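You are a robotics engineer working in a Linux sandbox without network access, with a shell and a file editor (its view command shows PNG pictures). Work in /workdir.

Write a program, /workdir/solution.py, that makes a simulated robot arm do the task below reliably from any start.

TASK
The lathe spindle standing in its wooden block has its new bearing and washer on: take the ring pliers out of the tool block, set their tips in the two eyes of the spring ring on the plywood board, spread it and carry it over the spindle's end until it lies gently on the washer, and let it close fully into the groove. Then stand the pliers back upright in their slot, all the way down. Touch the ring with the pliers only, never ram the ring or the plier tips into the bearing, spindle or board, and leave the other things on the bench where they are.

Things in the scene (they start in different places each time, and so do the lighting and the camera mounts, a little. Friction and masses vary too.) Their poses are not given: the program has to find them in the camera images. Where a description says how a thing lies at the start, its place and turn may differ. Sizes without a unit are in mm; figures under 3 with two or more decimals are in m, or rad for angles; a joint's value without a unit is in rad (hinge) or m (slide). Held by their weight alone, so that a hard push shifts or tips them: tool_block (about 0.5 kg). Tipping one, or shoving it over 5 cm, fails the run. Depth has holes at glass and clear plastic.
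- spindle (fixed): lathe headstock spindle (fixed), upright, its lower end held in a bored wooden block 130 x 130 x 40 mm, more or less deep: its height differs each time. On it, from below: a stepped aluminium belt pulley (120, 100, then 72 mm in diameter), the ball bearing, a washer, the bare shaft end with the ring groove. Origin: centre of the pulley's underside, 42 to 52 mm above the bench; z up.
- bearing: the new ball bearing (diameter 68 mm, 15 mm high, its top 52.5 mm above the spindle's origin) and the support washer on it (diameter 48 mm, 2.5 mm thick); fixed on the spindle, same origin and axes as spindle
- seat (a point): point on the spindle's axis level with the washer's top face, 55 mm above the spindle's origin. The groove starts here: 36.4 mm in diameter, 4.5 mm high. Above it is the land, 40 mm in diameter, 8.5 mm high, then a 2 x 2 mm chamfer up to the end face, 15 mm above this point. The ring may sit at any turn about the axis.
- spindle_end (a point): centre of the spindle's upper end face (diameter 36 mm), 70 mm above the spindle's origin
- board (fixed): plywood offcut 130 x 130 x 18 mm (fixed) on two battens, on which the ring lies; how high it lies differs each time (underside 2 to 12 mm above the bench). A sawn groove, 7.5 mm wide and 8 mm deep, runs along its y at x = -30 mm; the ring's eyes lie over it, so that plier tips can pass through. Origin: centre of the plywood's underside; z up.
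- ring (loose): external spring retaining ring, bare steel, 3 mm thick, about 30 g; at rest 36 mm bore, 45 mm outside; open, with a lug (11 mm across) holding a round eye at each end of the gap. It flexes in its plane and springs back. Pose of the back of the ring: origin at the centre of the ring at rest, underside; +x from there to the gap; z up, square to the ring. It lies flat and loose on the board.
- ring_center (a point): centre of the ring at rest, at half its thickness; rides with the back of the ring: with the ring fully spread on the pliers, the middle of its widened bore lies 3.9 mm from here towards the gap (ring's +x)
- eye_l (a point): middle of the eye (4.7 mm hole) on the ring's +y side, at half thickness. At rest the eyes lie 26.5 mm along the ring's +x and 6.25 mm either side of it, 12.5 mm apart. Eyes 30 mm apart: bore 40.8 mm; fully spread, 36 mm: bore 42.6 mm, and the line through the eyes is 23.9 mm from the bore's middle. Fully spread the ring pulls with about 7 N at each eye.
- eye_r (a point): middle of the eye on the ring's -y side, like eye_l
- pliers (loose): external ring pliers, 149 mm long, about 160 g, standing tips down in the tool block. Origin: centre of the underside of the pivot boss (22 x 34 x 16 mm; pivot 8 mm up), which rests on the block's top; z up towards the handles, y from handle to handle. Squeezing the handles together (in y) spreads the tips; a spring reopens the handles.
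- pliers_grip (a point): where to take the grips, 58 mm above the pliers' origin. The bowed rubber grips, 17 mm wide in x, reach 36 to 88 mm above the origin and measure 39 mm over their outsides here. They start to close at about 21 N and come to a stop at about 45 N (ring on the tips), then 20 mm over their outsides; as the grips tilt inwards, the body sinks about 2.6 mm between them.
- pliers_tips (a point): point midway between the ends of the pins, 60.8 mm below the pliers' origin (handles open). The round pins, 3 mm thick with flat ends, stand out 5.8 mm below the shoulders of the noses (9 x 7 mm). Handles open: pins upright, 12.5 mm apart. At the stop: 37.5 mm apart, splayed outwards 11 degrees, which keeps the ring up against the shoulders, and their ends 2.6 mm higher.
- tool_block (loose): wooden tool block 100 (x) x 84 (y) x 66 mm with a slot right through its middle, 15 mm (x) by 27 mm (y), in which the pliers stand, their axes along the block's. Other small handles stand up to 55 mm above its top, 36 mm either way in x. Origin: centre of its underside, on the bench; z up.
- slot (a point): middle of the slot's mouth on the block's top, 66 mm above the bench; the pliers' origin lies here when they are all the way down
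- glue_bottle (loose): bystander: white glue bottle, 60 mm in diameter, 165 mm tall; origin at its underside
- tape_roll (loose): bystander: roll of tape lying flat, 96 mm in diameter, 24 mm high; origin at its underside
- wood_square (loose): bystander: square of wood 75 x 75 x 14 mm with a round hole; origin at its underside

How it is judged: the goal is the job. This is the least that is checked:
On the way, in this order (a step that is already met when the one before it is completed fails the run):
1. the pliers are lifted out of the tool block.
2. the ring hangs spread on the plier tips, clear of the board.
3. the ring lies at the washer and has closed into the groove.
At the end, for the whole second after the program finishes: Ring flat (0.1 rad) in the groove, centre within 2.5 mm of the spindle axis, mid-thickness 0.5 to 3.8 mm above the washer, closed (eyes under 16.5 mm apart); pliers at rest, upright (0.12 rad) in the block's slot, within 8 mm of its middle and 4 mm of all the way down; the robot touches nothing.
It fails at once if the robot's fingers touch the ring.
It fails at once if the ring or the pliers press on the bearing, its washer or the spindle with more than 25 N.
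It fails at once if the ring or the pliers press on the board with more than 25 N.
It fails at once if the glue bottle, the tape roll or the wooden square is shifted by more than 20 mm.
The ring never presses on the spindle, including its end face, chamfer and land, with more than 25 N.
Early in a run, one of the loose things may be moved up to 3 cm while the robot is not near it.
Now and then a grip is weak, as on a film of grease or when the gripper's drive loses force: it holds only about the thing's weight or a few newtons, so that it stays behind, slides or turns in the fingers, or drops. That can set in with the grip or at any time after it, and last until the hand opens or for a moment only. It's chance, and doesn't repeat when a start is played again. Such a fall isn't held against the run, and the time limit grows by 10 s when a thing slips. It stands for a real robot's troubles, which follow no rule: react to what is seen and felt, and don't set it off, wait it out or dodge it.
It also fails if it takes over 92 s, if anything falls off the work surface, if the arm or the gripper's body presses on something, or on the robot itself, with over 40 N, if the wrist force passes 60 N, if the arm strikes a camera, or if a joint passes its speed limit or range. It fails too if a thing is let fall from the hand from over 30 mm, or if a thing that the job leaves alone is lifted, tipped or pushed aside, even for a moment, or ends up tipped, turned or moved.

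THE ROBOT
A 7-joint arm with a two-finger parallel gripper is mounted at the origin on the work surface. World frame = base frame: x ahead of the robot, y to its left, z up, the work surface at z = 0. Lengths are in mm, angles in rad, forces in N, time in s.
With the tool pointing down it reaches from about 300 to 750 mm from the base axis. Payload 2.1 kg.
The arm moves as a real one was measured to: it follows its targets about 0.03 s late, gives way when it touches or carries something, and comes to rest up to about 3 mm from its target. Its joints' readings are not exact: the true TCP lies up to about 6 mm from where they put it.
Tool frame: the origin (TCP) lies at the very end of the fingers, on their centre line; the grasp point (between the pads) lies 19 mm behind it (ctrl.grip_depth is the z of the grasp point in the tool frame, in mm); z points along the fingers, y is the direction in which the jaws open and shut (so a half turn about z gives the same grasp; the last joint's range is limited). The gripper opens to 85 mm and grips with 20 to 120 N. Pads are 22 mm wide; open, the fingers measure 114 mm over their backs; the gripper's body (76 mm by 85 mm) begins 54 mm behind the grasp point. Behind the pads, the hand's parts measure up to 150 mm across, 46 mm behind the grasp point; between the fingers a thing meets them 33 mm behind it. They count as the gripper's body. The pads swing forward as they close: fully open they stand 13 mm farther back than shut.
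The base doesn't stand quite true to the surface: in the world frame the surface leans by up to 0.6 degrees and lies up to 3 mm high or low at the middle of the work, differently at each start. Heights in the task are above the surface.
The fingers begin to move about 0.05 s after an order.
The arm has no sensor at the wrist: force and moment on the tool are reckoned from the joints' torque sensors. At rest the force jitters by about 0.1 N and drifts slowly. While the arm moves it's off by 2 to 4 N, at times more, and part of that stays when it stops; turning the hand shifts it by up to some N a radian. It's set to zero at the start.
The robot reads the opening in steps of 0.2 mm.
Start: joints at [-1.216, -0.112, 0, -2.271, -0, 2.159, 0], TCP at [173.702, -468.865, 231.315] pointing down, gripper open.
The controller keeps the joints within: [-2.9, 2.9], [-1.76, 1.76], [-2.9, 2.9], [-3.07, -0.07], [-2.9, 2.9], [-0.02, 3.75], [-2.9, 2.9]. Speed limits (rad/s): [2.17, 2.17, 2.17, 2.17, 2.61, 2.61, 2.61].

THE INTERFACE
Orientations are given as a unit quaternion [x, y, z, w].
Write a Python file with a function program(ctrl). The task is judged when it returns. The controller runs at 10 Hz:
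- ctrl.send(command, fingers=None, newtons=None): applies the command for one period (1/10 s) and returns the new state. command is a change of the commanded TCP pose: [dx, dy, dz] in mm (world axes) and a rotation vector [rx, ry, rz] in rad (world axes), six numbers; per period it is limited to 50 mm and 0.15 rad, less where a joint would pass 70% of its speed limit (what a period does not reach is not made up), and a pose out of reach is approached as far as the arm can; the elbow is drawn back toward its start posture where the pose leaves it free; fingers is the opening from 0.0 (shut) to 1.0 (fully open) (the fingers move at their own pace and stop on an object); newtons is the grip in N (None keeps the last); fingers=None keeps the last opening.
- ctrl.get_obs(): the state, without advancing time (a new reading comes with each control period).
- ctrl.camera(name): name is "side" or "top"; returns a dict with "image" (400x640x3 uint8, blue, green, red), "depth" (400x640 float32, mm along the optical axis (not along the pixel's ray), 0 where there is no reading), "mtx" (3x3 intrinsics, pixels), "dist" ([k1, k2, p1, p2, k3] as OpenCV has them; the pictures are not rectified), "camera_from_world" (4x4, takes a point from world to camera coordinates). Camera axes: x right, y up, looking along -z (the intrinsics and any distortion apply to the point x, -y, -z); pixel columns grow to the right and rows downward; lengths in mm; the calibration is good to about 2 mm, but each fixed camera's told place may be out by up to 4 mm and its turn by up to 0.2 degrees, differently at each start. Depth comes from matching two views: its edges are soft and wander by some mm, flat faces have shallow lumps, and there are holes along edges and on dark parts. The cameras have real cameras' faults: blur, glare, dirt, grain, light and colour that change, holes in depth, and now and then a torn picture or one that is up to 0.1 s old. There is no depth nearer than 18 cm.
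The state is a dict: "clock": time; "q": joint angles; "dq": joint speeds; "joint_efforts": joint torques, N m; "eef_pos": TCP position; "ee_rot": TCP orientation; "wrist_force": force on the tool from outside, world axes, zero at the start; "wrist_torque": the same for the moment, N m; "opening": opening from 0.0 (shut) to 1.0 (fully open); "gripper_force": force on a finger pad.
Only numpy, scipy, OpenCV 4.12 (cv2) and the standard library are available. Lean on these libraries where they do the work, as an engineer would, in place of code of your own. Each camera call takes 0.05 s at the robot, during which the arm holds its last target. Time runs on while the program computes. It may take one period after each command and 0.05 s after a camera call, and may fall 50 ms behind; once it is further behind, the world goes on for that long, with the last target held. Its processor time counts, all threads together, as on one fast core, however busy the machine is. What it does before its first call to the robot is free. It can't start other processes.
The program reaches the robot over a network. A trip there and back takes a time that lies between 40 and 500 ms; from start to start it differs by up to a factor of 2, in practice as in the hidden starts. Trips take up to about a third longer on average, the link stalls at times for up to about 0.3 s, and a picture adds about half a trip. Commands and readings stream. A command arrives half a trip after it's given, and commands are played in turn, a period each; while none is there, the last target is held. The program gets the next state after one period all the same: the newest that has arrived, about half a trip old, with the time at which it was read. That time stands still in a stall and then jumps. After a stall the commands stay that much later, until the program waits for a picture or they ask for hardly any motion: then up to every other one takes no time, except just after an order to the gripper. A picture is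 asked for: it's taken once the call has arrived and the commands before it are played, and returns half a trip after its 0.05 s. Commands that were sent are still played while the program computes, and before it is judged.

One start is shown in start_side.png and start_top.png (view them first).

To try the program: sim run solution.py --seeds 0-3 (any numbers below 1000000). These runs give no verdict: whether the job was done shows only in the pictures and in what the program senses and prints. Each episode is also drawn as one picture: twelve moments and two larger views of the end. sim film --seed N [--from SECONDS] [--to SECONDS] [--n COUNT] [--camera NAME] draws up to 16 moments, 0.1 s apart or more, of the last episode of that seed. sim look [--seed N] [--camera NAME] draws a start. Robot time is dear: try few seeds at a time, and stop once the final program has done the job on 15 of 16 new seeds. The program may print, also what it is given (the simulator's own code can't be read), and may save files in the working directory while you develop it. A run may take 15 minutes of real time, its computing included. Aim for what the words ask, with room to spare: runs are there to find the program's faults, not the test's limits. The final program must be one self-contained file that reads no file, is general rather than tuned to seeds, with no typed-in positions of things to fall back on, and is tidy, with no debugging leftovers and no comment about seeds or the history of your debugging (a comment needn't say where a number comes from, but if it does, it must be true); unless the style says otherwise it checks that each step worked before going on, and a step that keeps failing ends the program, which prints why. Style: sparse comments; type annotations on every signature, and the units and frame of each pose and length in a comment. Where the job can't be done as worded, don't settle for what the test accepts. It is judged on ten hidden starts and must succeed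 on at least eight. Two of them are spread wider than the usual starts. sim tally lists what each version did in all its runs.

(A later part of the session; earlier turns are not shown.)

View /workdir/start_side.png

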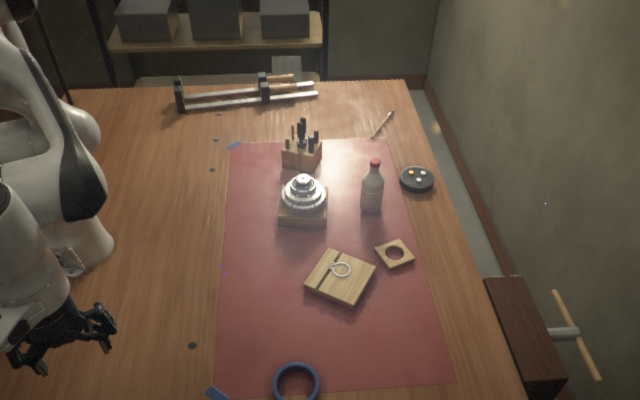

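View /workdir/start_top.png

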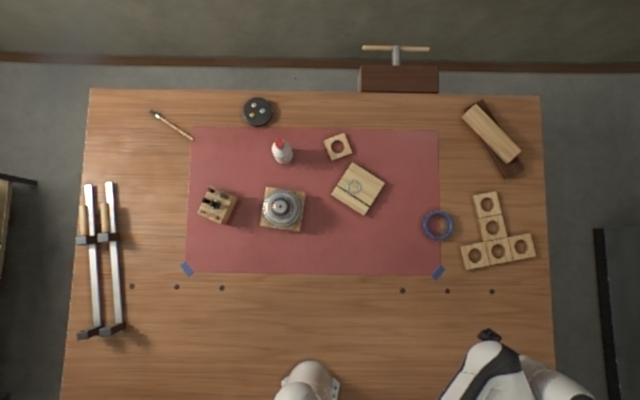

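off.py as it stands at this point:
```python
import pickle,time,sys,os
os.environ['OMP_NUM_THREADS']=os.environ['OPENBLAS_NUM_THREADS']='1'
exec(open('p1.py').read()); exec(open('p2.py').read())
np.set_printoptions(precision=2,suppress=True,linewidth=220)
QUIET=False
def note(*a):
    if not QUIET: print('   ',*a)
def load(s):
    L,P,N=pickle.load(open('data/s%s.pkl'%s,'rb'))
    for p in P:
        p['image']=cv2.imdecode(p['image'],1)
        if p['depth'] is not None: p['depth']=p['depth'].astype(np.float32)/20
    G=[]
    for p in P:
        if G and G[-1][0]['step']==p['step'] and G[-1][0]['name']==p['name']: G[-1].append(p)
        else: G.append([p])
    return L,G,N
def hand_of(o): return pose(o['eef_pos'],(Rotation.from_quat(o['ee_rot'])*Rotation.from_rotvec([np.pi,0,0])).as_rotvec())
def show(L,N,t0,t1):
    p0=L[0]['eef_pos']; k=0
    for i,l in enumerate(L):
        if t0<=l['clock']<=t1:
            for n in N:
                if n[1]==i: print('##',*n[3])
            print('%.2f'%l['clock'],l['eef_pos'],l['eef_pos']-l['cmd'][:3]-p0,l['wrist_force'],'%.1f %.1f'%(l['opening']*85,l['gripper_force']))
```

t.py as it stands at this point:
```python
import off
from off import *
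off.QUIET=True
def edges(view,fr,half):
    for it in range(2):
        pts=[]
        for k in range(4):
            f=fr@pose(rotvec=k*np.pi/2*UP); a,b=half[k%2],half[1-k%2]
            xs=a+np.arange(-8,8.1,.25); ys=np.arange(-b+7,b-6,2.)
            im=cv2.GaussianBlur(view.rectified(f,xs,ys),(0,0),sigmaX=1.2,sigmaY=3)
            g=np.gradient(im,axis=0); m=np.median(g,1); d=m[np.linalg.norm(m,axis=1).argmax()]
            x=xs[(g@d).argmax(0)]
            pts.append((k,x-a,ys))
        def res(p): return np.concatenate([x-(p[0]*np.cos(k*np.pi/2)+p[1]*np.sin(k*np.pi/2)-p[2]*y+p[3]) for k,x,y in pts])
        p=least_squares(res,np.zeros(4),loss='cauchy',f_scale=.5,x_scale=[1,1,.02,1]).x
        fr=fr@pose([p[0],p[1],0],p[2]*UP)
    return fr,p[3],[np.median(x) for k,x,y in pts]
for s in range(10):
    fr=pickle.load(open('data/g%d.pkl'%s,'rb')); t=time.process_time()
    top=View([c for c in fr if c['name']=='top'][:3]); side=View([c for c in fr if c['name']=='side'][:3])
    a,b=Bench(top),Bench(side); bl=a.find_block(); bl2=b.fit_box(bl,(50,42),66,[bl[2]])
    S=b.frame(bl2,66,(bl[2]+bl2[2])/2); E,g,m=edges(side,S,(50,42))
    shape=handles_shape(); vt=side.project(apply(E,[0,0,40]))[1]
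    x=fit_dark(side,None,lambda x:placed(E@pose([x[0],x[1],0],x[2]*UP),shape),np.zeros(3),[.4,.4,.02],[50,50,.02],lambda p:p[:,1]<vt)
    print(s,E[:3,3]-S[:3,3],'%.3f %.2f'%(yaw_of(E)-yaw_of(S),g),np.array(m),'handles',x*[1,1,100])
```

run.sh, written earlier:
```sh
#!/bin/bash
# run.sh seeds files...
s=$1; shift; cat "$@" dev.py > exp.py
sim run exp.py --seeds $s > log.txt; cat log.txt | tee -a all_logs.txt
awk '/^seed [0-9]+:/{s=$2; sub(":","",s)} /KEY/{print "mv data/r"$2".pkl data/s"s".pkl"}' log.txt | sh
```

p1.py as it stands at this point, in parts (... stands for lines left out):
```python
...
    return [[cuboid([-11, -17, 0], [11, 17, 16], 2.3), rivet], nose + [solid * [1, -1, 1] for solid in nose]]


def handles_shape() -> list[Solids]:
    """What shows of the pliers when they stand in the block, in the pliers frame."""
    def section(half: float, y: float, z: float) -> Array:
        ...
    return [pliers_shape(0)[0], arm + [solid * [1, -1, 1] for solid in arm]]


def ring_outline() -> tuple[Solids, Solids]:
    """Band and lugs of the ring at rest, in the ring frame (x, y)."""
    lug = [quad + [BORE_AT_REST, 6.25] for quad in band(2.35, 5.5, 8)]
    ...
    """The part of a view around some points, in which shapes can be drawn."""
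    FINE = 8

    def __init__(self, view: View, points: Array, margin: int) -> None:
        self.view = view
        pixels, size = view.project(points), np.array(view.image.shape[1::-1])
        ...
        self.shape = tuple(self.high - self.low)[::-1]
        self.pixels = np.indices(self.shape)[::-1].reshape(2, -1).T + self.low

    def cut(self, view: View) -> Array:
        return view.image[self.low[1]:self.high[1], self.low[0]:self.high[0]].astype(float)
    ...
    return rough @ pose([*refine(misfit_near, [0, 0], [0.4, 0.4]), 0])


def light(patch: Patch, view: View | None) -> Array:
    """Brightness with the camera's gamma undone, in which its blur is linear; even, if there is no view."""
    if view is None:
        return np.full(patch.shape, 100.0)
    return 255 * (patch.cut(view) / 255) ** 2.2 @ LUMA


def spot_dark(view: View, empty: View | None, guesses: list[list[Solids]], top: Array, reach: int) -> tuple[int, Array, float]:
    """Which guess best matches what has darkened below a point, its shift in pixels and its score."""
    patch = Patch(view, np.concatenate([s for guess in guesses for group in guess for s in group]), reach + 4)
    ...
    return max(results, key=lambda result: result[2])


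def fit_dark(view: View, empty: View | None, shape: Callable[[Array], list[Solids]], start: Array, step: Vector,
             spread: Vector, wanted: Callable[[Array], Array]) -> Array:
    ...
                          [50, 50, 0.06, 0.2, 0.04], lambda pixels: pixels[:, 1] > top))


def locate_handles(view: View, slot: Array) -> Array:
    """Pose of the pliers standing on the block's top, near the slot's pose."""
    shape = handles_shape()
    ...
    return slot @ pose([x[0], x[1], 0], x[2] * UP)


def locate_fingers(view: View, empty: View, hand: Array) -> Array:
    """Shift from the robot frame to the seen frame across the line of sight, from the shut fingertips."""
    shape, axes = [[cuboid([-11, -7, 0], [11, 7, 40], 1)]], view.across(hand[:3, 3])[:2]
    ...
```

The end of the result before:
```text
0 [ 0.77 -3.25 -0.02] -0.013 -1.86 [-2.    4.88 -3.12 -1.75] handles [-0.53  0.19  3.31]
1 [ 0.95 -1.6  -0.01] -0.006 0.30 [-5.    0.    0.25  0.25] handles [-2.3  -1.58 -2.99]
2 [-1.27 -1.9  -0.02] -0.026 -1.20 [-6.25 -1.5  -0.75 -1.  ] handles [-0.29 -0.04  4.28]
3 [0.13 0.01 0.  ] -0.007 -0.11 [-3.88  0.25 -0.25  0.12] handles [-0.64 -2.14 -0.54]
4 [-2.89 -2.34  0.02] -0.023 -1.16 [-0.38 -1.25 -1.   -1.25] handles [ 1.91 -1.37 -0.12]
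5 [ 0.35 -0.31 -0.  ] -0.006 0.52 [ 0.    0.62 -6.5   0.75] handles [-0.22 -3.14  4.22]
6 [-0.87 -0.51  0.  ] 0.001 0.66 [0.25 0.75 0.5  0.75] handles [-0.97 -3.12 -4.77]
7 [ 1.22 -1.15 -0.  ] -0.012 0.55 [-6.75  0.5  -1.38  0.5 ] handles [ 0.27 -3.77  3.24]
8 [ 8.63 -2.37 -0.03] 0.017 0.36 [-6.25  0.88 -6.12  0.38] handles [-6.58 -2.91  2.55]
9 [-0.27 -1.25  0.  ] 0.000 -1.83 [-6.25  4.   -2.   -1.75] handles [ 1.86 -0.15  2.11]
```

```bash
cd /workdir; python3 - <<'E'
import re
s=open('p1.py').read()
s=s[:s.index('def handles_shape')]+s[s.index('def ring_outline'):]
s=s[:s.index('def locate_handles')]+s[s.index('def locate_fingers'):]
s=s.replace("view: View | None","view: View").replace("empty: View | None","empty: View").replace('''; even, if there is no view."""
    if view is None:
        return np.full(patch.shape, 100.0)
''','''."""
''')
open('p1.py','w').write(s)
E
cat > e2.py <<'E'

def settle(a,goal,n=8):
    for i in range(n): e=a.steer(goal)
    return e
def touch(a,goal,v,limit=4.,n=60):
    f0=a.force[2]
    for i in range(n):
        a.steer(goal,v,False)
        if a.force[2]-f0>limit: return True
        if a.hand[2,3]<goal[2,3]: return False
def program(ctrl):
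    a=Arm(ctrl); top=a.look('top'); empty=a.look('side')
    T,B=Bench(top),Bench(empty); sp,bo,bl=T.find_spindle(),T.find_board(),T.find_block()
    bo2=B.fit_box(bo,(65,65),bo[3],[bo[2]]); bl2=B.fit_box(bl,(50,42),66,[bl[2]])
    board=locate_board(empty,B.frame(bo2,bo2[3],bo[2])); eyes=locate_ring(empty,board)
    end=locate_spindle(empty,B.frame(B.fit_spindle(sp),sp[2]))
    slot=B.frame(bl2-[0,1.2,0,0],66,(bl[2]+bl2[2])/2); slot_t=T.frame(bl,66)
    a.step(opening=0,newtons=20); a.glide(slot@pose([0,0,125])); a.wait(4)
    v=a.look(); along=v.across(slot[:3,3])[2]
    off=locate_fingers(v,empty,a.hand)+along*(along@(slot-slot_t)[:3,3])/2
    note('off',off,'side-top',(slot-slot_t)[:3,3])
    G=pose([0,0,-39.]); g=pose(-off)@slot@np.linalg.inv(G)
    a.step(opening=58); a.wait(2); a.glide(g,200); note('settle',settle(a,g,6))
    a.step(opening=0,newtons=20); a.wait(5); note('held',a.opening)
    a.glide(pose([0,0,135])@a.target,250)
    bore=eyes@pose([26.5,0,0])
    def at(f,h): return pose(-off)@f@pose(h*UP-TIPS)@np.linalg.inv(G)
    def measure(tag):
        nonlocal G,off
        v=a.look(); H=a.hand; P=locate_pliers(v,empty,pose(off)@H@G,jaw_turn(a.opening))
        r=rotvec_of(np.linalg.inv(H)@P); G=pose([0,0,-39.])@turn_about(GRIP,r)
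        off=apply(P,TIPS)-apply(H@G,TIPS); note(tag,'rot',r*100,'off',off,'tips',apply(np.linalg.inv(eyes),apply(P,TIPS)))
    hi=at(bore,0); hi[2,3]=a.target[2,3]; a.glide(hi); a.glide(at(bore,25),250); a.wait(3)
    measure('first'); a.glide(at(bore,10)); settle(a,at(bore,10),4); measure('second')
    for v in (.6,.3):
        note('touch',touch(a,at(bore,-8),v)); a.wait(4); tz=apply(np.linalg.inv(eyes),apply(pose(off)@a.hand@G,TIPS))[2]; note('tz',tz)
        a.glide(pose([0,0,5])@a.target); a.wait(3)
    along=empty.across(eyes[:3,3])[2]; off=off-along*tz/along[2]; note('off',off)
    for d in ([26.5,0,10],[-14,0,12],[0,20,12],[0,0,7]):
        f=at(eyes@pose(d),0); a.glide(f); note('settle',settle(a,f,8)); measure('m')
    for dx,dy in ((0,0),(0,1.2),(0,-1.2),(1.2,0),(-1.2,0),(0,2.4),(0,-2.4)):
        f=eyes@pose([dx,dy,0]); a.glide(at(f,5)); note('settle',dx,dy,settle(a,at(f,5),5))
        touch(a,at(f,-4),.4); a.wait(2); t=apply(np.linalg.inv(eyes),apply(pose(off)@a.hand@G,TIPS)); note('tips',t)
        if t[2]<0: break
    a.look()
    a.glide(pose([0,0,.5])@a.target); note('spread')
    for o in np.arange(36,14,-2): a.step(opening=o,newtons=60)
    a.wait(5); a.look(); a.glide(pose([0,0,30])@a.target,80); a.wait(3); measure('up')
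    a.glide(pose([0,0,150])@a.target,200)
    for y in (0,-1.57):
        a.glide(pose([420,-420,480],[0,0,y]),300); a.wait(4); a.look()
E
./run.sh 0 p1.py p2.py e2.py
```

```text
seed 0: ran (40.7 s, 1.45 s of it while the program computed)
  peaks (forces smoothed over 0.04 s; joint_speed as a share of its limit): {'wrist_N': 7.92, 'joint_speed': 0.45}
  printed:
    3.9 spot fingers [ 0. -1.] 0.964
    3.9 off [-0.63  2.58 -0.2 ] side-top [-4.6   0.92 -3.96]
    5.5 settle [-0.23  0.69  0.35]
    6.1 held 38.054
    9.8 spot 3 [ 0. -1.] 0.922
    9.8 first rot [-0.11 -0.7  -3.77] off [-2.11  4.05  1.56] tips [26.17  0.14 25.91]
    11.0 spot 3 [0. 0.] 0.958
    11.0 second rot [-0.75  0.06 -4.33] off [-1.67  4.86  1.34] tips [27.23 -0.78  9.43]
    13.3 touch True
    13.7 tz 0.629
    15.4 touch True
    15.9 tz 0.787
    16.4 off [-1.67  5.73  0.55]
    17.4 settle [ 1.32  0.24 -0.31]
    17.8 spot 3 [0. 0.] 0.964
    17.8 m rot [-1.73  0.38 -3.1 ] off [-1.7   6.76  0.34] tips [25.96 -0.16  9.54]
    19.1 settle [-0.19  0.08  0.22]
    19.5 spot 3 [0. 0.] 0.98
    19.5 m rot [-1.76  0.78 -4.33] off [-1.31  7.1   0.52] tips [-13.81  -0.09  11.99]
    20.7 settle [-0.62 -0.05  0.54]
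    21.1 spot 3 [0. 0.] 0.964
    21.1 m rot [-5.53  2.16 -4.03] off [-1.45 11.33 -0.16] tips [ 0.19 19.23 11.45]
    22.4 settle [-0.11 -0.25  0.11]
    22.8 spot 3 [0. 0.] 0.978
    22.8 m rot [-1.79  0.92 -4.02] off [-1.3   7.33  0.47] tips [0.49 0.67 7.64]
    23.6 settle 0 0 [ 0.08 -0.12  0.28]
    26.3 tips [ 0.53 -0.1  -2.59]
    26.9 spread
    30.7 spot 3 [0. 1.] 0.926
    30.7 up rot [-7.08  4.03  1.23] off [-1.02 10.84 -3.82] tips [-1.54 -2.59 21.11]
    KEY 30788
seed 0 drawn, picture: /workdir/pics/film_12_0.png
1 run
```

View /workdir/pics/film_12_0.png

```bash
cd /workdir; cat > t.py <<'E'
from off import *
L,G,N=load(0); show(L,N,10.4,31)
out=[]
for g in G[3:]:
    v=View(g); H=hand_of(g[0]['obs']); u,w=np.round(v.project(apply(H,[5,0,-80]))).astype(int); r=22 if g[0]['obs']['clock']<32 else 40
    out.append(cv2.resize(v.image[w-r:w+r,u-r:u+r],(480,480),interpolation=cv2.INTER_CUBIC))
out+=[out[0]*0]*(-len(out)%4)
cv2.imwrite('pics/a.png',np.vstack([np.hstack(out[i:i+4]) for i in range(0,len(out),4)]))
E
python3 t.py
```

View /workdir/pics/a.png

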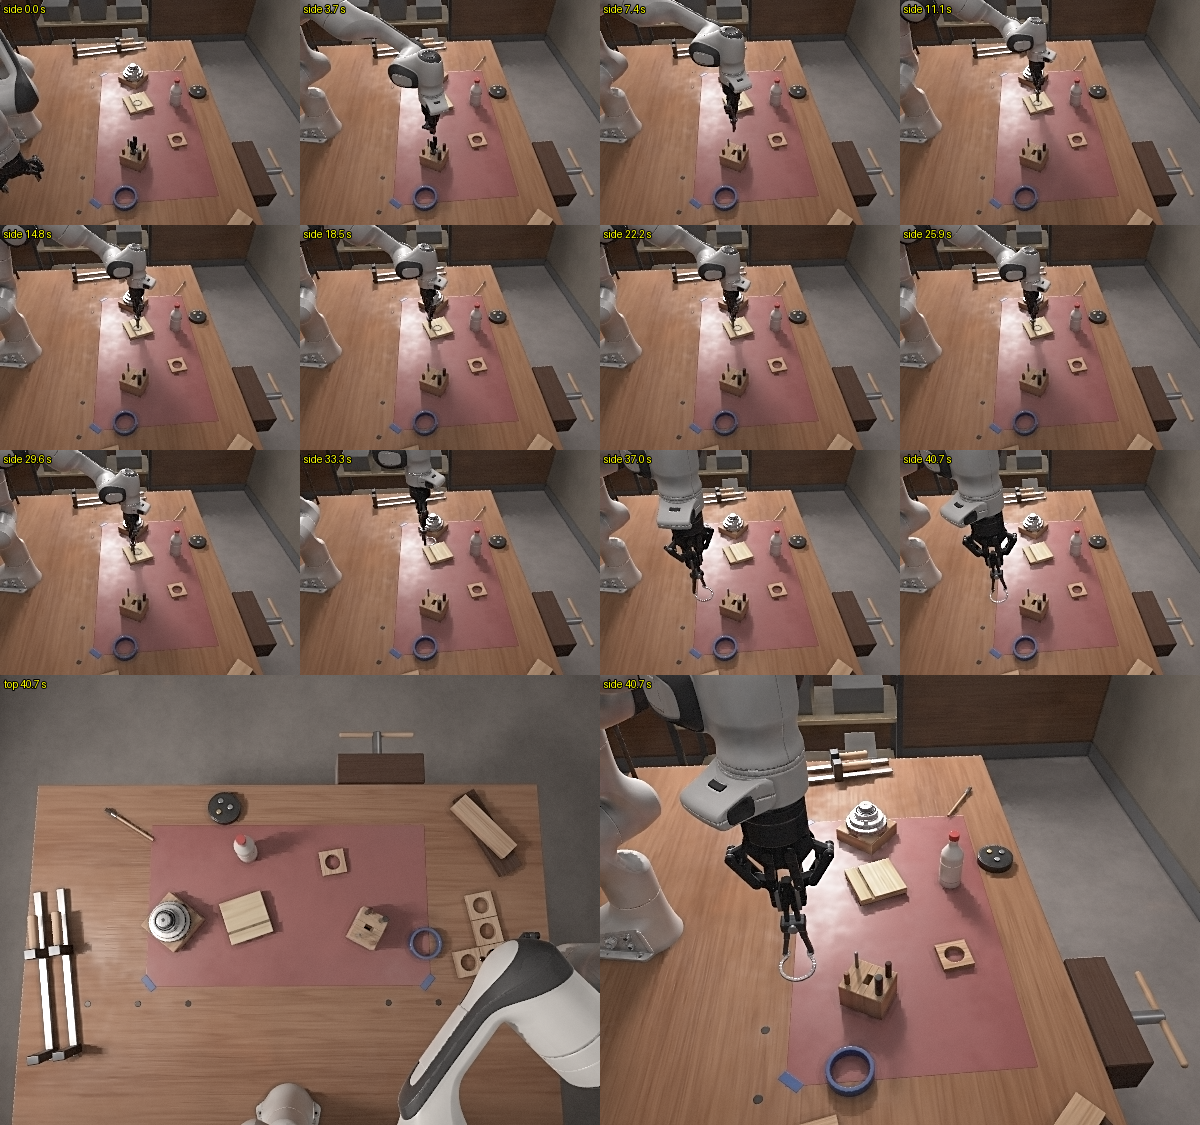

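```text
10.46 [557.4  113.69 133.1 ] [ 0.06 -1.46 -2.49] [-9.02 -4.33 -3.14] 38.1 21.3
10.56 [557.35 114.03 134.2 ] [ 0.36 -1.27 -2.  ] [-10.09  -4.29  -2.57] 38.1 21.3
## spot 3 [0. 0.] 0.9583563208580017
## second rot [-0.75  0.06 -4.33] off [-1.67  4.86  1.34] tips [27.23 -0.78  9.43]
11.15 [557.11 113.98 134.79] [ 0.51 -1.21 -0.81] [-9.63 -4.83 -2.12] 38.1 21.3
11.25 [557.07 113.78 134.66] [ 0.85 -1.31 -0.34] [-10.02  -5.2   -2.26] 38.1 21.3
11.35 [556.5  113.68 134.09] [ 0.66 -1.37 -0.31] [-11.17  -4.6   -2.99] 38.1 21.3
11.45 [555.75 113.7  133.4 ] [ 0.1  -1.34 -0.4 ] [-10.38  -5.    -3.13] 38.1 21.3
11.56 [555.33 113.61 132.97] [-0.34 -1.42 -0.23] [-10.24  -4.65  -2.86] 38.1 21.3
11.65 [555.25 113.51 132.72] [-0.56 -1.53  0.11] [-10.19  -4.56  -2.54] 38.1 21.3
11.76 [555.18 113.45 132.41] [-0.81 -1.63  0.4 ] [-9.91 -5.13 -2.45] 38.1 21.3
11.85 [555.13 113.45 132.08] [-1.05 -1.69  0.68] [-9.37 -5.18 -3.06] 38.1 21.3
11.95 [555.24 113.52 131.44] [-1.14 -1.68  0.63] [-7.96 -4.89 -3.1 ] 38.1 21.3
12.05 [555.38 113.57 130.62] [-1.19 -1.68  0.41] [-9.03 -5.66 -3.72] 38.1 21.3
12.16 [555.52 113.58 129.93] [-1.18 -1.69  0.32] [-8.7  -5.29 -3.06] 38.1 21.3
12.25 [555.61 113.6  129.44] [-1.18 -1.69  0.44] [-9.24 -4.85 -3.  ] 38.1 21.3
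12.35 [555.69 113.62 128.86] [-1.16 -1.68  0.46] [-10.    -4.23  -2.3 ] 38.1 21.3
12.45 [555.78 113.65 128.23] [-1.12 -1.66  0.43] [-10.09  -4.6   -2.8 ] 38.1 21.3
12.55 [555.86 113.67 127.64] [-1.05 -1.65  0.44] [-8.97 -4.61 -2.25] 38.1 21.3
12.65 [555.94 113.68 127.09] [-0.96 -1.63  0.48] [-8.94 -4.35 -2.39] 38.1 21.3
12.76 [556.09 113.71 126.63] [-0.78 -1.59  0.62] [-8.93 -3.98 -1.05] 38.1 21.4
12.85 [556.17 113.75 126.6 ] [-0.62 -1.53  1.2 ] [-8.57 -3.94 -0.94] 38.1 21.4
12.95 [556.25 113.78 126.5 ] [-0.44 -1.47  1.69] [-8.58 -4.56 -0.14] 38.1 21.5
13.05 [556.35 113.81 126.38] [-0.21 -1.4   2.18] [-8.2  -4.66  0.98] 38.1 21.5
13.16 [556.39 113.83 126.25] [-0.02 -1.33  2.65] [-8.31 -4.52  2.16] 38.1 21.5
13.26 [556.44 113.84 126.14] [ 0.2  -1.27  3.13] [-8.65 -5.02  2.86] 38.1 21.6
## touch True
13.36 [556.49 113.85 126.03] [ 0.25 -1.26  3.03] [-9.44 -5.16  4.03] 38.1 21.6
13.45 [556.5  113.86 126.01] [ 0.26 -1.25  3.01] [-9.76 -4.99  4.11] 38.1 21.6
13.56 [556.52 113.87 126.  ] [ 0.28 -1.24  2.99] [-9.74 -5.07  4.23] 38.1 21.6
13.65 [556.53 113.87 125.98] [ 0.29 -1.24  2.98] [-9.67 -5.14  4.16] 38.1 21.6
## tz 0.629112310653678
13.76 [556.55 113.87 125.98] [ 0.31 -1.24  0.47] [-9.46 -5.2   4.14] 38.1 21.7
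13.85 [556.65 113.9  126.27] [ 0.42 -1.21 -1.74] [-9.77 -5.01  1.64] 38.1 21.5
13.95 [556.66 113.89 126.77] [ 0.42 -1.22 -1.24] [-11.19  -4.55  -1.2 ] 38.1 21.3
14.06 [556.58 113.76 126.86] [ 0.35 -1.35 -1.14] [-10.82  -4.05  -1.59] 38.1 21.3
14.16 [556.58 113.75 126.85] [ 0.34 -1.36 -1.16] [-10.62  -4.25  -1.39] 38.1 21.3
14.25 [556.57 113.77 126.83] [ 0.56 -1.32 -0.87] [-10.76  -4.25  -1.21] 38.1 21.3
14.36 [556.52 113.75 126.78] [ 0.73 -1.3  -0.63] [-10.65  -4.38  -1.18] 38.1 21.4
14.45 [556.41 113.72 126.67] [ 0.83 -1.29 -0.43] [-10.6   -4.95  -0.41] 38.1 21.4
14.56 [556.34 113.71 126.61] [ 0.93 -1.29 -0.19] [-10.72  -5.22  -0.  ] 38.1 21.4
14.65 [556.22 113.68 126.57] [ 0.97 -1.3   0.06] [-10.33  -5.16  -0.32] 38.1 21.4
14.76 [556.04 113.64 126.52] [ 0.91 -1.33  0.31] [-10.28  -5.11  -0.23] 38.1 21.5
14.85 [555.95 113.63 126.48] [ 0.88 -1.35  0.58] [-10.15  -5.26   0.43] 38.1 21.5
14.95 [555.9  113.62 126.43] [ 0.87 -1.36  0.83] [-10.02  -5.14   0.59] 38.1 21.5
15.05 [555.85 113.61 126.39] [ 0.84 -1.38  1.08] [-10.05  -5.33   1.29] 38.1 21.5
15.15 [555.84 113.61 126.35] [ 0.84 -1.39  1.34] [-10.61  -5.38   1.55] 38.1 21.5
15.25 [555.87 113.63 126.3 ] [ 0.87 -1.38  1.59] [-10.24  -5.46   2.29] 38.1 21.5
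15.35 [555.88 113.65 126.25] [ 0.89 -1.37  1.85] [-10.25  -5.77   2.49] 38.1 21.6
15.45 [555.9  113.66 126.2 ] [ 0.93 -1.36  2.1 ] [-10.29  -5.62   2.65] 38.1 21.6
## touch True
15.55 [555.92 113.66 126.16] [ 0.95 -1.36  2.05] [-10.61  -6.14   2.75] 38.1 21.6
15.65 [555.92 113.67 126.15] [ 0.95 -1.35  2.04] [-10.24  -6.15   2.86] 38.1 21.6
15.75 [555.92 113.67 126.14] [ 0.95 -1.36  2.04] [-10.14  -6.05   2.77] 38.1 21.6
15.86 [555.93 113.67 126.14] [ 0.96 -1.35  2.04] [-10.37  -5.98   2.92] 38.1 21.6
## tz 0.78713314831219
15.95 [555.94 113.67 126.15] [ 0.96 -1.35 -0.45] [-10.28  -5.78   2.75] 38.1 21.6
16.05 [556.07 113.7  126.57] [ 1.1  -1.32 -2.53] [-10.5   -5.86  -0.8 ] 38.1 21.4
16.15 [555.86 113.72 127.24] [ 0.88 -1.31 -1.86] [-10.79  -5.63  -2.94] 38.1 21.3
16.26 [555.6  113.79 128.19] [ 0.63 -1.24 -0.92] [-10.58  -5.52  -1.25] 38.1 21.3
16.35 [555.51 113.75 128.16] [ 0.54 -1.28 -0.94] [-11.31  -5.68  -1.13] 38.1 21.3
## off [-1.67  5.73  0.55]
16.40 [555.39 113.69 128.05] [-0.03 -0.15 -4.58] [-11.22  -5.72  -1.91] 38.1 21.3
16.55 [556.12 113.22 129.94] [ 0.25  0.57 -6.21] [-9.28 -3.93 -3.  ] 38.1 21.3
16.65 [557.01 111.84 134.72] [ 1.22 -0.65 -3.3 ] [-10.34  -4.03  -3.08] 38.1 21.3
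16.75 [556.42 111.04 138.01] [ 0.97 -1.69 -0.44] [-10.94  -4.51  -2.93] 38.1 21.3
16.85 [555.82 110.96 137.98] [ 0.54 -2.26  0.09] [-10.18  -4.59  -3.07] 38.1 21.3
16.95 [554.97 111.05 137.27] [-0.33 -2.68 -0.07] [-9.34 -6.96 -3.98] 38.1 21.3
17.05 [554.7  111.66 137.15] [-0.87 -2.55  0.14] [-9.11 -6.1  -2.08] 38.1 21.3
17.15 [554.53 112.2  136.98] [-1.39 -2.31  0.27] [-9.75 -6.09 -1.97] 38.1 21.3
17.25 [554.54 112.42 136.46] [-1.77 -2.23  0.01] [-10.12  -6.18  -2.6 ] 38.1 21.3
17.35 [554.76 112.5  135.94] [-1.96 -2.22 -0.42] [-9.42 -6.77 -2.76] 38.1 21.3
## settle [ 1.32  0.24 -0.31]
## spot 3 [0. 0.] 0.9643012285232544
## m rot [-1.73  0.38 -3.1 ] off [-1.7   6.76  0.34] tips [25.96 -0.16  9.54]
17.90 [555.41 112.74 135.86] [ 2.79 -0.4  -0.71] [-10.4   -8.17  -3.92] 38.1 21.3
17.99 [553.32 112.24 135.28] [10.48  2.86 -1.8 ] [-7.93 -5.83 -1.39] 38.1 21.3
18.09 [544.35 108.82 135.09] [13.17  3.93 -2.58] [-8.81 -5.31 -1.74] 38.1 21.3
18.20 [530.27 103.42 136.98] [ 8.87  2.3  -1.19] [-11.87  -7.09  -3.39] 38.1 21.3
18.30 [519.69  99.36 138.53] [ 2.39 -0.19  0.15] [-8.58 -7.27 -1.75] 38.1 21.3
18.39 [515.63  97.96 138.51] [-0.96 -1.64  0.17] [-10.46  -7.66  -1.79] 38.1 21.3
18.49 [515.48  97.95 137.93] [-1.61 -2.13 -0.36] [-9.03 -6.66 -1.27] 38.1 21.3
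18.59 [515.63  97.98 137.94] [-2.   -2.58 -0.49] [-9.1  -6.91 -0.9 ] 38.1 21.3
18.69 [516.11  98.16 138.11] [-2.03 -2.87 -0.45] [-9.92 -6.35 -1.46] 38.1 21.3
18.79 [516.88  98.69 138.22] [-1.62 -2.75 -0.43] [-9.87 -5.75 -2.37] 38.1 21.3
18.90 [517.36  99.26 138.14] [-1.27 -2.44 -0.55] [-8.82 -6.85 -2.66] 38.1 21.3
19.00 [517.49  99.47 138.16] [-1.12 -2.32 -0.61] [-8.92 -7.43 -2.57] 38.1 21.3
19.09 [517.53  99.52 138.2 ] [-1.02 -2.29 -0.63] [-8.5  -7.5  -2.59] 38.1 21.3
## settle [-0.19  0.08  0.22]
## spot 3 [0. 0.] 0.9799095392227173
## m rot [-1.76  0.78 -4.33] off [-1.31  7.1   0.52] tips [-13.81  -0.09  11.99]
19.70 [517.58  99.84 138.24] [-2.46 -7.34 -0.47] [-8.75 -8.35 -2.6 ] 38.1 21.3
19.80 [518.8  104.45 138.52] [ -3.99 -12.71   0.04] [-9.23 -7.52 -2.19] 38.1 21.3
19.90 [521.47 115.52 138.35] [-2.81 -7.01 -0.01] [-8.42 -4.85 -1.23] 38.1 21.3
20.00 [523.14 123.35 137.44] [-1.99 -1.29 -0.91] [-9.75 -2.93 -1.67] 38.1 21.3
20.09 [524.06 123.95 137.26] [-1.4  -0.44 -1.37] [-9.25 -3.32 -2.16] 38.1 21.3
20.19 [524.79 123.4  137.74] [-0.74 -0.57 -1.22] [-9.28 -4.35 -1.88] 38.1 21.3
20.29 [524.93 123.2  137.87] [-0.45 -0.51 -1.28] [-9.76 -4.78 -2.56] 38.1 21.3
20.40 [524.9  122.93 137.83] [-0.29 -0.58 -1.45] [-9.72 -5.46 -2.21] 38.1 21.3
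20.50 [524.92 122.7  137.82] [-0.08 -0.69 -1.62] [-8.58 -5.47 -2.82] 38.1 21.3
20.59 [524.9  122.59 137.81] [ 0.1  -0.75 -1.79] [-8.34 -5.37 -2.75] 38.1 21.3
20.70 [524.86 122.52 137.97] [ 0.24 -0.8  -1.8 ] [-8.32 -5.19 -3.01] 38.1 21.3
## settle [-0.62 -0.05  0.54]
## spot 3 [0. 0.] 0.9640011787414551
## m rot [-5.53  2.16 -4.03] off [-1.45 11.33 -0.16] tips [ 0.19 19.23 11.45]
21.30 [524.81 122.23 138.41] [-0.72  2.54 -0.45] [-10.19  -3.89  -2.5 ] 38.1 21.3
21.39 [525.23 119.68 138.27] [-2.31  8.    1.43] [-9.5  -4.31 -0.77] 38.1 21.3
21.49 [526.32 111.46 137.24] [-3.24  7.78  2.4 ] [-10.59  -3.43  -3.17] 38.1 21.3
21.59 [528.88 100.4  135.08] [-1.6   0.36  1.16] [-8.32 -7.19 -3.7 ] 38.1 21.3
21.69 [530.06  95.56 133.17] [-0.89 -4.37 -0.4 ] [-9.65 -6.26 -3.69] 38.1 21.3
21.79 [529.93  97.47 132.92] [-1.14 -3.81 -0.87] [-8.88 -3.34 -2.19] 38.1 21.3
21.89 [529.72  99.74 133.02] [-1.52 -2.31 -1.07] [-9.35 -5.5  -1.88] 38.1 21.3
21.99 [529.97 100.19 133.3 ] [-1.49 -1.95 -1.06] [-10.    -5.33  -1.51] 38.1 21.3
22.09 [530.4  100.26 133.65] [-1.22 -1.84 -0.89] [-10.05  -4.97  -1.52] 38.1 21.3
22.20 [530.58 100.29 133.8 ] [-1.07 -1.74 -0.82] [-9.92 -5.29 -1.98] 38.1 21.3
22.29 [530.59 100.3  133.81] [-1.03 -1.66 -0.85] [-9.99 -5.21 -2.16] 38.1 21.3
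22.40 [530.59 100.3  133.81] [-0.99 -1.59 -0.87] [-10.09  -4.92  -1.91] 38.1 21.3
## settle [-0.11 -0.25  0.11]
## spot 3 [0. 0.] 0.9781528115272522
## m rot [-1.79  0.92 -4.02] off [-1.3   7.33  0.47] tips [0.49 0.67 7.64]
23.01 [530.58 100.34 133.81] [-0.37 -2.26  0.84] [-10.2   -5.28  -1.64] 38.1 21.3
23.11 [530.18 100.14 133.04] [-0.14 -3.17  1.79] [-9.83 -7.45 -1.64] 38.1 21.3
23.21 [528.78 102.26 130.83] [-1.59 -2.    0.11] [-11.22  -3.41  -1.56] 38.1 21.3
23.31 [528.2  104.8  129.65] [-2.63  0.22 -1.19] [-10.75  -3.39  -2.83] 38.1 21.4
23.41 [529.34 103.88 130.34] [-2.13 -0.25 -0.98] [-10.29  -5.11  -2.91] 38.1 21.3
23.51 [530.24 103.43 130.97] [-1.51 -0.53 -0.62] [-10.29  -4.62  -1.87] 38.1 21.3
23.62 [530.57 103.49 131.06] [-1.22 -0.44 -0.61] [-10.16  -5.58  -2.73] 38.1 21.3
## settle 0 0 [ 0.08 -0.12  0.28]
23.72 [530.61 103.49 131.02] [-1.09 -0.4  -0.26] [-10.38  -5.75  -2.26] 38.1 21.3
23.81 [530.56 103.48 130.88] [-1.05 -0.37  0.01] [-10.23  -5.74  -2.25] 38.1 21.3
23.91 [530.41 103.45 130.47] [-1.12 -0.37 -0.01] [-10.16  -5.55  -2.97] 38.1 21.3
24.02 [530.26 103.44 130.07] [-1.24 -0.36 -0.  ] [-10.05  -5.49  -3.89] 38.1 21.3
24.06 [530.22 103.42 129.96] [-1.29 -0.36  0.28] [-9.73 -5.75 -4.23] 38.1 21.3
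24.06 [530.22 103.42 129.96] [-1.31 -0.34  0.68] [-9.73 -5.75 -4.23] 38.1 21.3
24.31 [529.97 103.38 129.3 ] [-1.58 -0.37  0.42] [-8.82 -6.29 -3.48] 38.1 21.3
24.41 [529.97 103.37 129.28] [-1.69 -0.38  0.8 ] [-8.73 -6.35 -3.01] 38.1 21.3
24.51 [529.93 103.36 129.03] [-1.82 -0.39  0.95] [-9.36 -5.8  -3.07] 38.1 21.3
24.61 [530.01 103.35 128.52] [-1.85 -0.41  0.85] [-9.06 -4.71 -2.71] 38.1 21.3
24.71 [530.11 103.34 128.02] [-1.84 -0.42  0.75] [-10.37  -4.79  -2.46] 38.1 21.3
24.81 [530.18 103.35 127.65] [-1.82 -0.43  0.78] [-10.9   -4.32  -2.28] 38.1 21.3
24.91 [530.25 103.34 127.29] [-1.79 -0.44  0.81] [-11.22  -4.62  -2.26] 38.1 21.3
25.01 [530.32 103.34 126.87] [-1.73 -0.45  0.79] [-10.45  -5.23  -2.53] 38.1 21.3
25.11 [530.38 103.35 126.45] [-1.66 -0.45  0.78] [-10.18  -5.06  -3.12] 38.1 21.3
25.21 [530.44 103.35 126.07] [-1.58 -0.46  0.8 ] [-10.61  -4.79  -3.34] 38.1 21.3
25.31 [530.49 103.35 125.71] [-1.48 -0.47  0.83] [-10.46  -4.86  -2.9 ] 38.1 21.3
25.42 [530.54 103.36 125.3 ] [-1.38 -0.47  0.83] [-9.47 -5.15 -2.67] 38.1 21.3
25.51 [530.58 103.36 124.97] [-1.27 -0.47  0.89] [-10.2   -5.29  -2.09] 38.1 21.3
25.62 [530.62 103.36 124.58] [-1.14 -0.48  0.9 ] [-9.73 -5.47 -2.13] 38.1 21.3
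25.71 [530.65 103.36 124.25] [-1.02 -0.48  0.98] [-10.19  -5.5   -1.39] 38.1 21.3
25.82 [530.69 103.36 123.89] [-0.87 -0.49  1.01] [-10.4   -5.46  -0.41] 38.1 21.4
25.91 [530.81 103.37 123.86] [-0.64 -0.48  1.39] [-10.54  -5.32  -0.25] 38.1 21.4
26.02 [530.8  103.37 123.82] [-0.49 -0.48  1.74] [-10.41  -5.2    0.82] 38.1 21.4
26.11 [530.84 103.37 123.76] [-0.3  -0.48  2.09] [-10.26  -5.39   1.71] 38.1 21.4
26.22 [530.87 103.37 123.71] [-0.26 -0.49  2.03] [-10.69  -5.59   2.01] 38.1 21.5
26.31 [530.91 103.37 123.66] [-0.23 -0.48  1.99] [-10.61  -5.76   2.46] 38.1 21.5
## tips [ 0.53 -0.1  -2.59]
26.91 [530.96 103.38 123.65] [-0.18 -0.47  1.47] [-11.08  -5.9    2.69] 38.1 21.5
## spread
26.92 [530.96 103.37 123.65] [-0.18 -0.48  1.48] [-11.05  -5.98   2.73] 38.1 21.5
26.92 [530.96 103.37 123.65] [-0.18 -0.48  1.48] [-11.05  -5.98   2.73] 38.1 21.5
27.21 [531.77 103.56 124.78] [ 0.63 -0.29  2.6 ] [-11.87  -5.24   4.66] 31.7 29.2
27.31 [530.8  103.36 123.78] [-0.34 -0.49  1.61] [-10.68  -6.73   5.86] 36.1 22.5
27.40 [531.43 103.47 124.33] [ 0.29 -0.39  2.15] [-9.5  -5.43  1.66] 34.5 24.9
27.50 [531.6  103.55 124.64] [ 0.46 -0.3   2.46] [-10.18  -4.89   3.36] 32.6 27.0
27.60 [531.75 103.61 124.92] [ 0.61 -0.25  2.74] [-10.88  -4.93   4.45] 30.6 29.1
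27.70 [531.85 103.63 125.13] [ 0.72 -0.23  2.95] [-11.26  -5.08   4.82] 28.6 31.5
27.80 [531.93 103.64 125.3 ] [ 0.79 -0.22  3.12] [-11.99  -5.63   5.4 ] 26.6 34.1
27.90 [531.98 103.66 125.43] [ 0.85 -0.19  3.25] [-12.22  -4.66   5.98] 24.9 37.4
28.00 [531.99 103.79 125.51] [ 0.85 -0.07  3.33] [-12.82  -4.56   6.38] 22.9 41.3
28.11 [531.98 103.99 125.56] [0.84 0.14 3.39] [-12.37  -4.14   6.59] 20.9 45.6
28.20 [531.97 104.02 125.57] [0.84 0.16 3.4 ] [-12.31  -4.07   6.37] 19.1 49.5
28.31 [531.99 104.02 125.61] [0.85 0.17 3.43] [-12.2   -4.31   7.02] 17.6 58.4
28.40 [531.99 104.02 125.61] [0.85 0.17 3.43] [-11.93  -4.37   7.23] 17.6 58.4
28.42 [531.98 104.02 125.61] [0.85 0.17 3.43] [-12.12  -4.26   7.37] 17.6 58.4
29.29 [532.01 104.03 125.66] [0.87 0.17 1.26] [-11.62  -4.53   5.85] 17.6 58.4
29.39 [531.87 104.01 125.96] [ 0.73  0.15 -3.99] [-11.15  -4.46   0.06] 17.6 58.4
29.49 [530.98 103.75 127.36] [-0.16 -0.11 -9.82] [-10.37  -6.11  -4.19] 17.6 58.5
29.60 [531.16 103.66 134.86] [ 0.02 -0.19 -9.54] [-10.58  -6.46  -5.68] 17.6 58.5
29.69 [531.26 103.82 143.88] [ 0.12 -0.03 -6.07] [-7.16 -5.63 -3.14] 17.6 58.5
29.79 [530.68 103.8  150.17] [-0.46 -0.05 -2.01] [-10.5   -2.68  -1.25] 17.6 58.5
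29.89 [530.54 103.72 151.51] [-0.6  -0.14 -0.66] [-10.26  -3.49  -2.48] 17.6 58.5
29.99 [530.5  103.68 151.48] [-0.64 -0.17 -0.69] [-10.42  -3.73  -2.43] 17.6 58.5
30.09 [530.5  103.69 151.48] [-0.64 -0.17 -0.69] [-10.23  -4.06  -2.51] 17.6 58.5
## spot 3 [0. 1.] 0.92645263671875
## up rot [-7.08  4.03  1.23] off [-1.02 10.84 -3.82] tips [-1.54 -2.59 21.11]
30.84 [530.5  103.68 151.49] [-0.64 -0.17 -3.64] [-9.91 -3.88 -2.24] 17.6 58.5
30.94 [530.86 103.76 152.58] [ -0.28  -0.09 -10.71] [-11.11  -4.69  -3.46] 17.6 58.5
```

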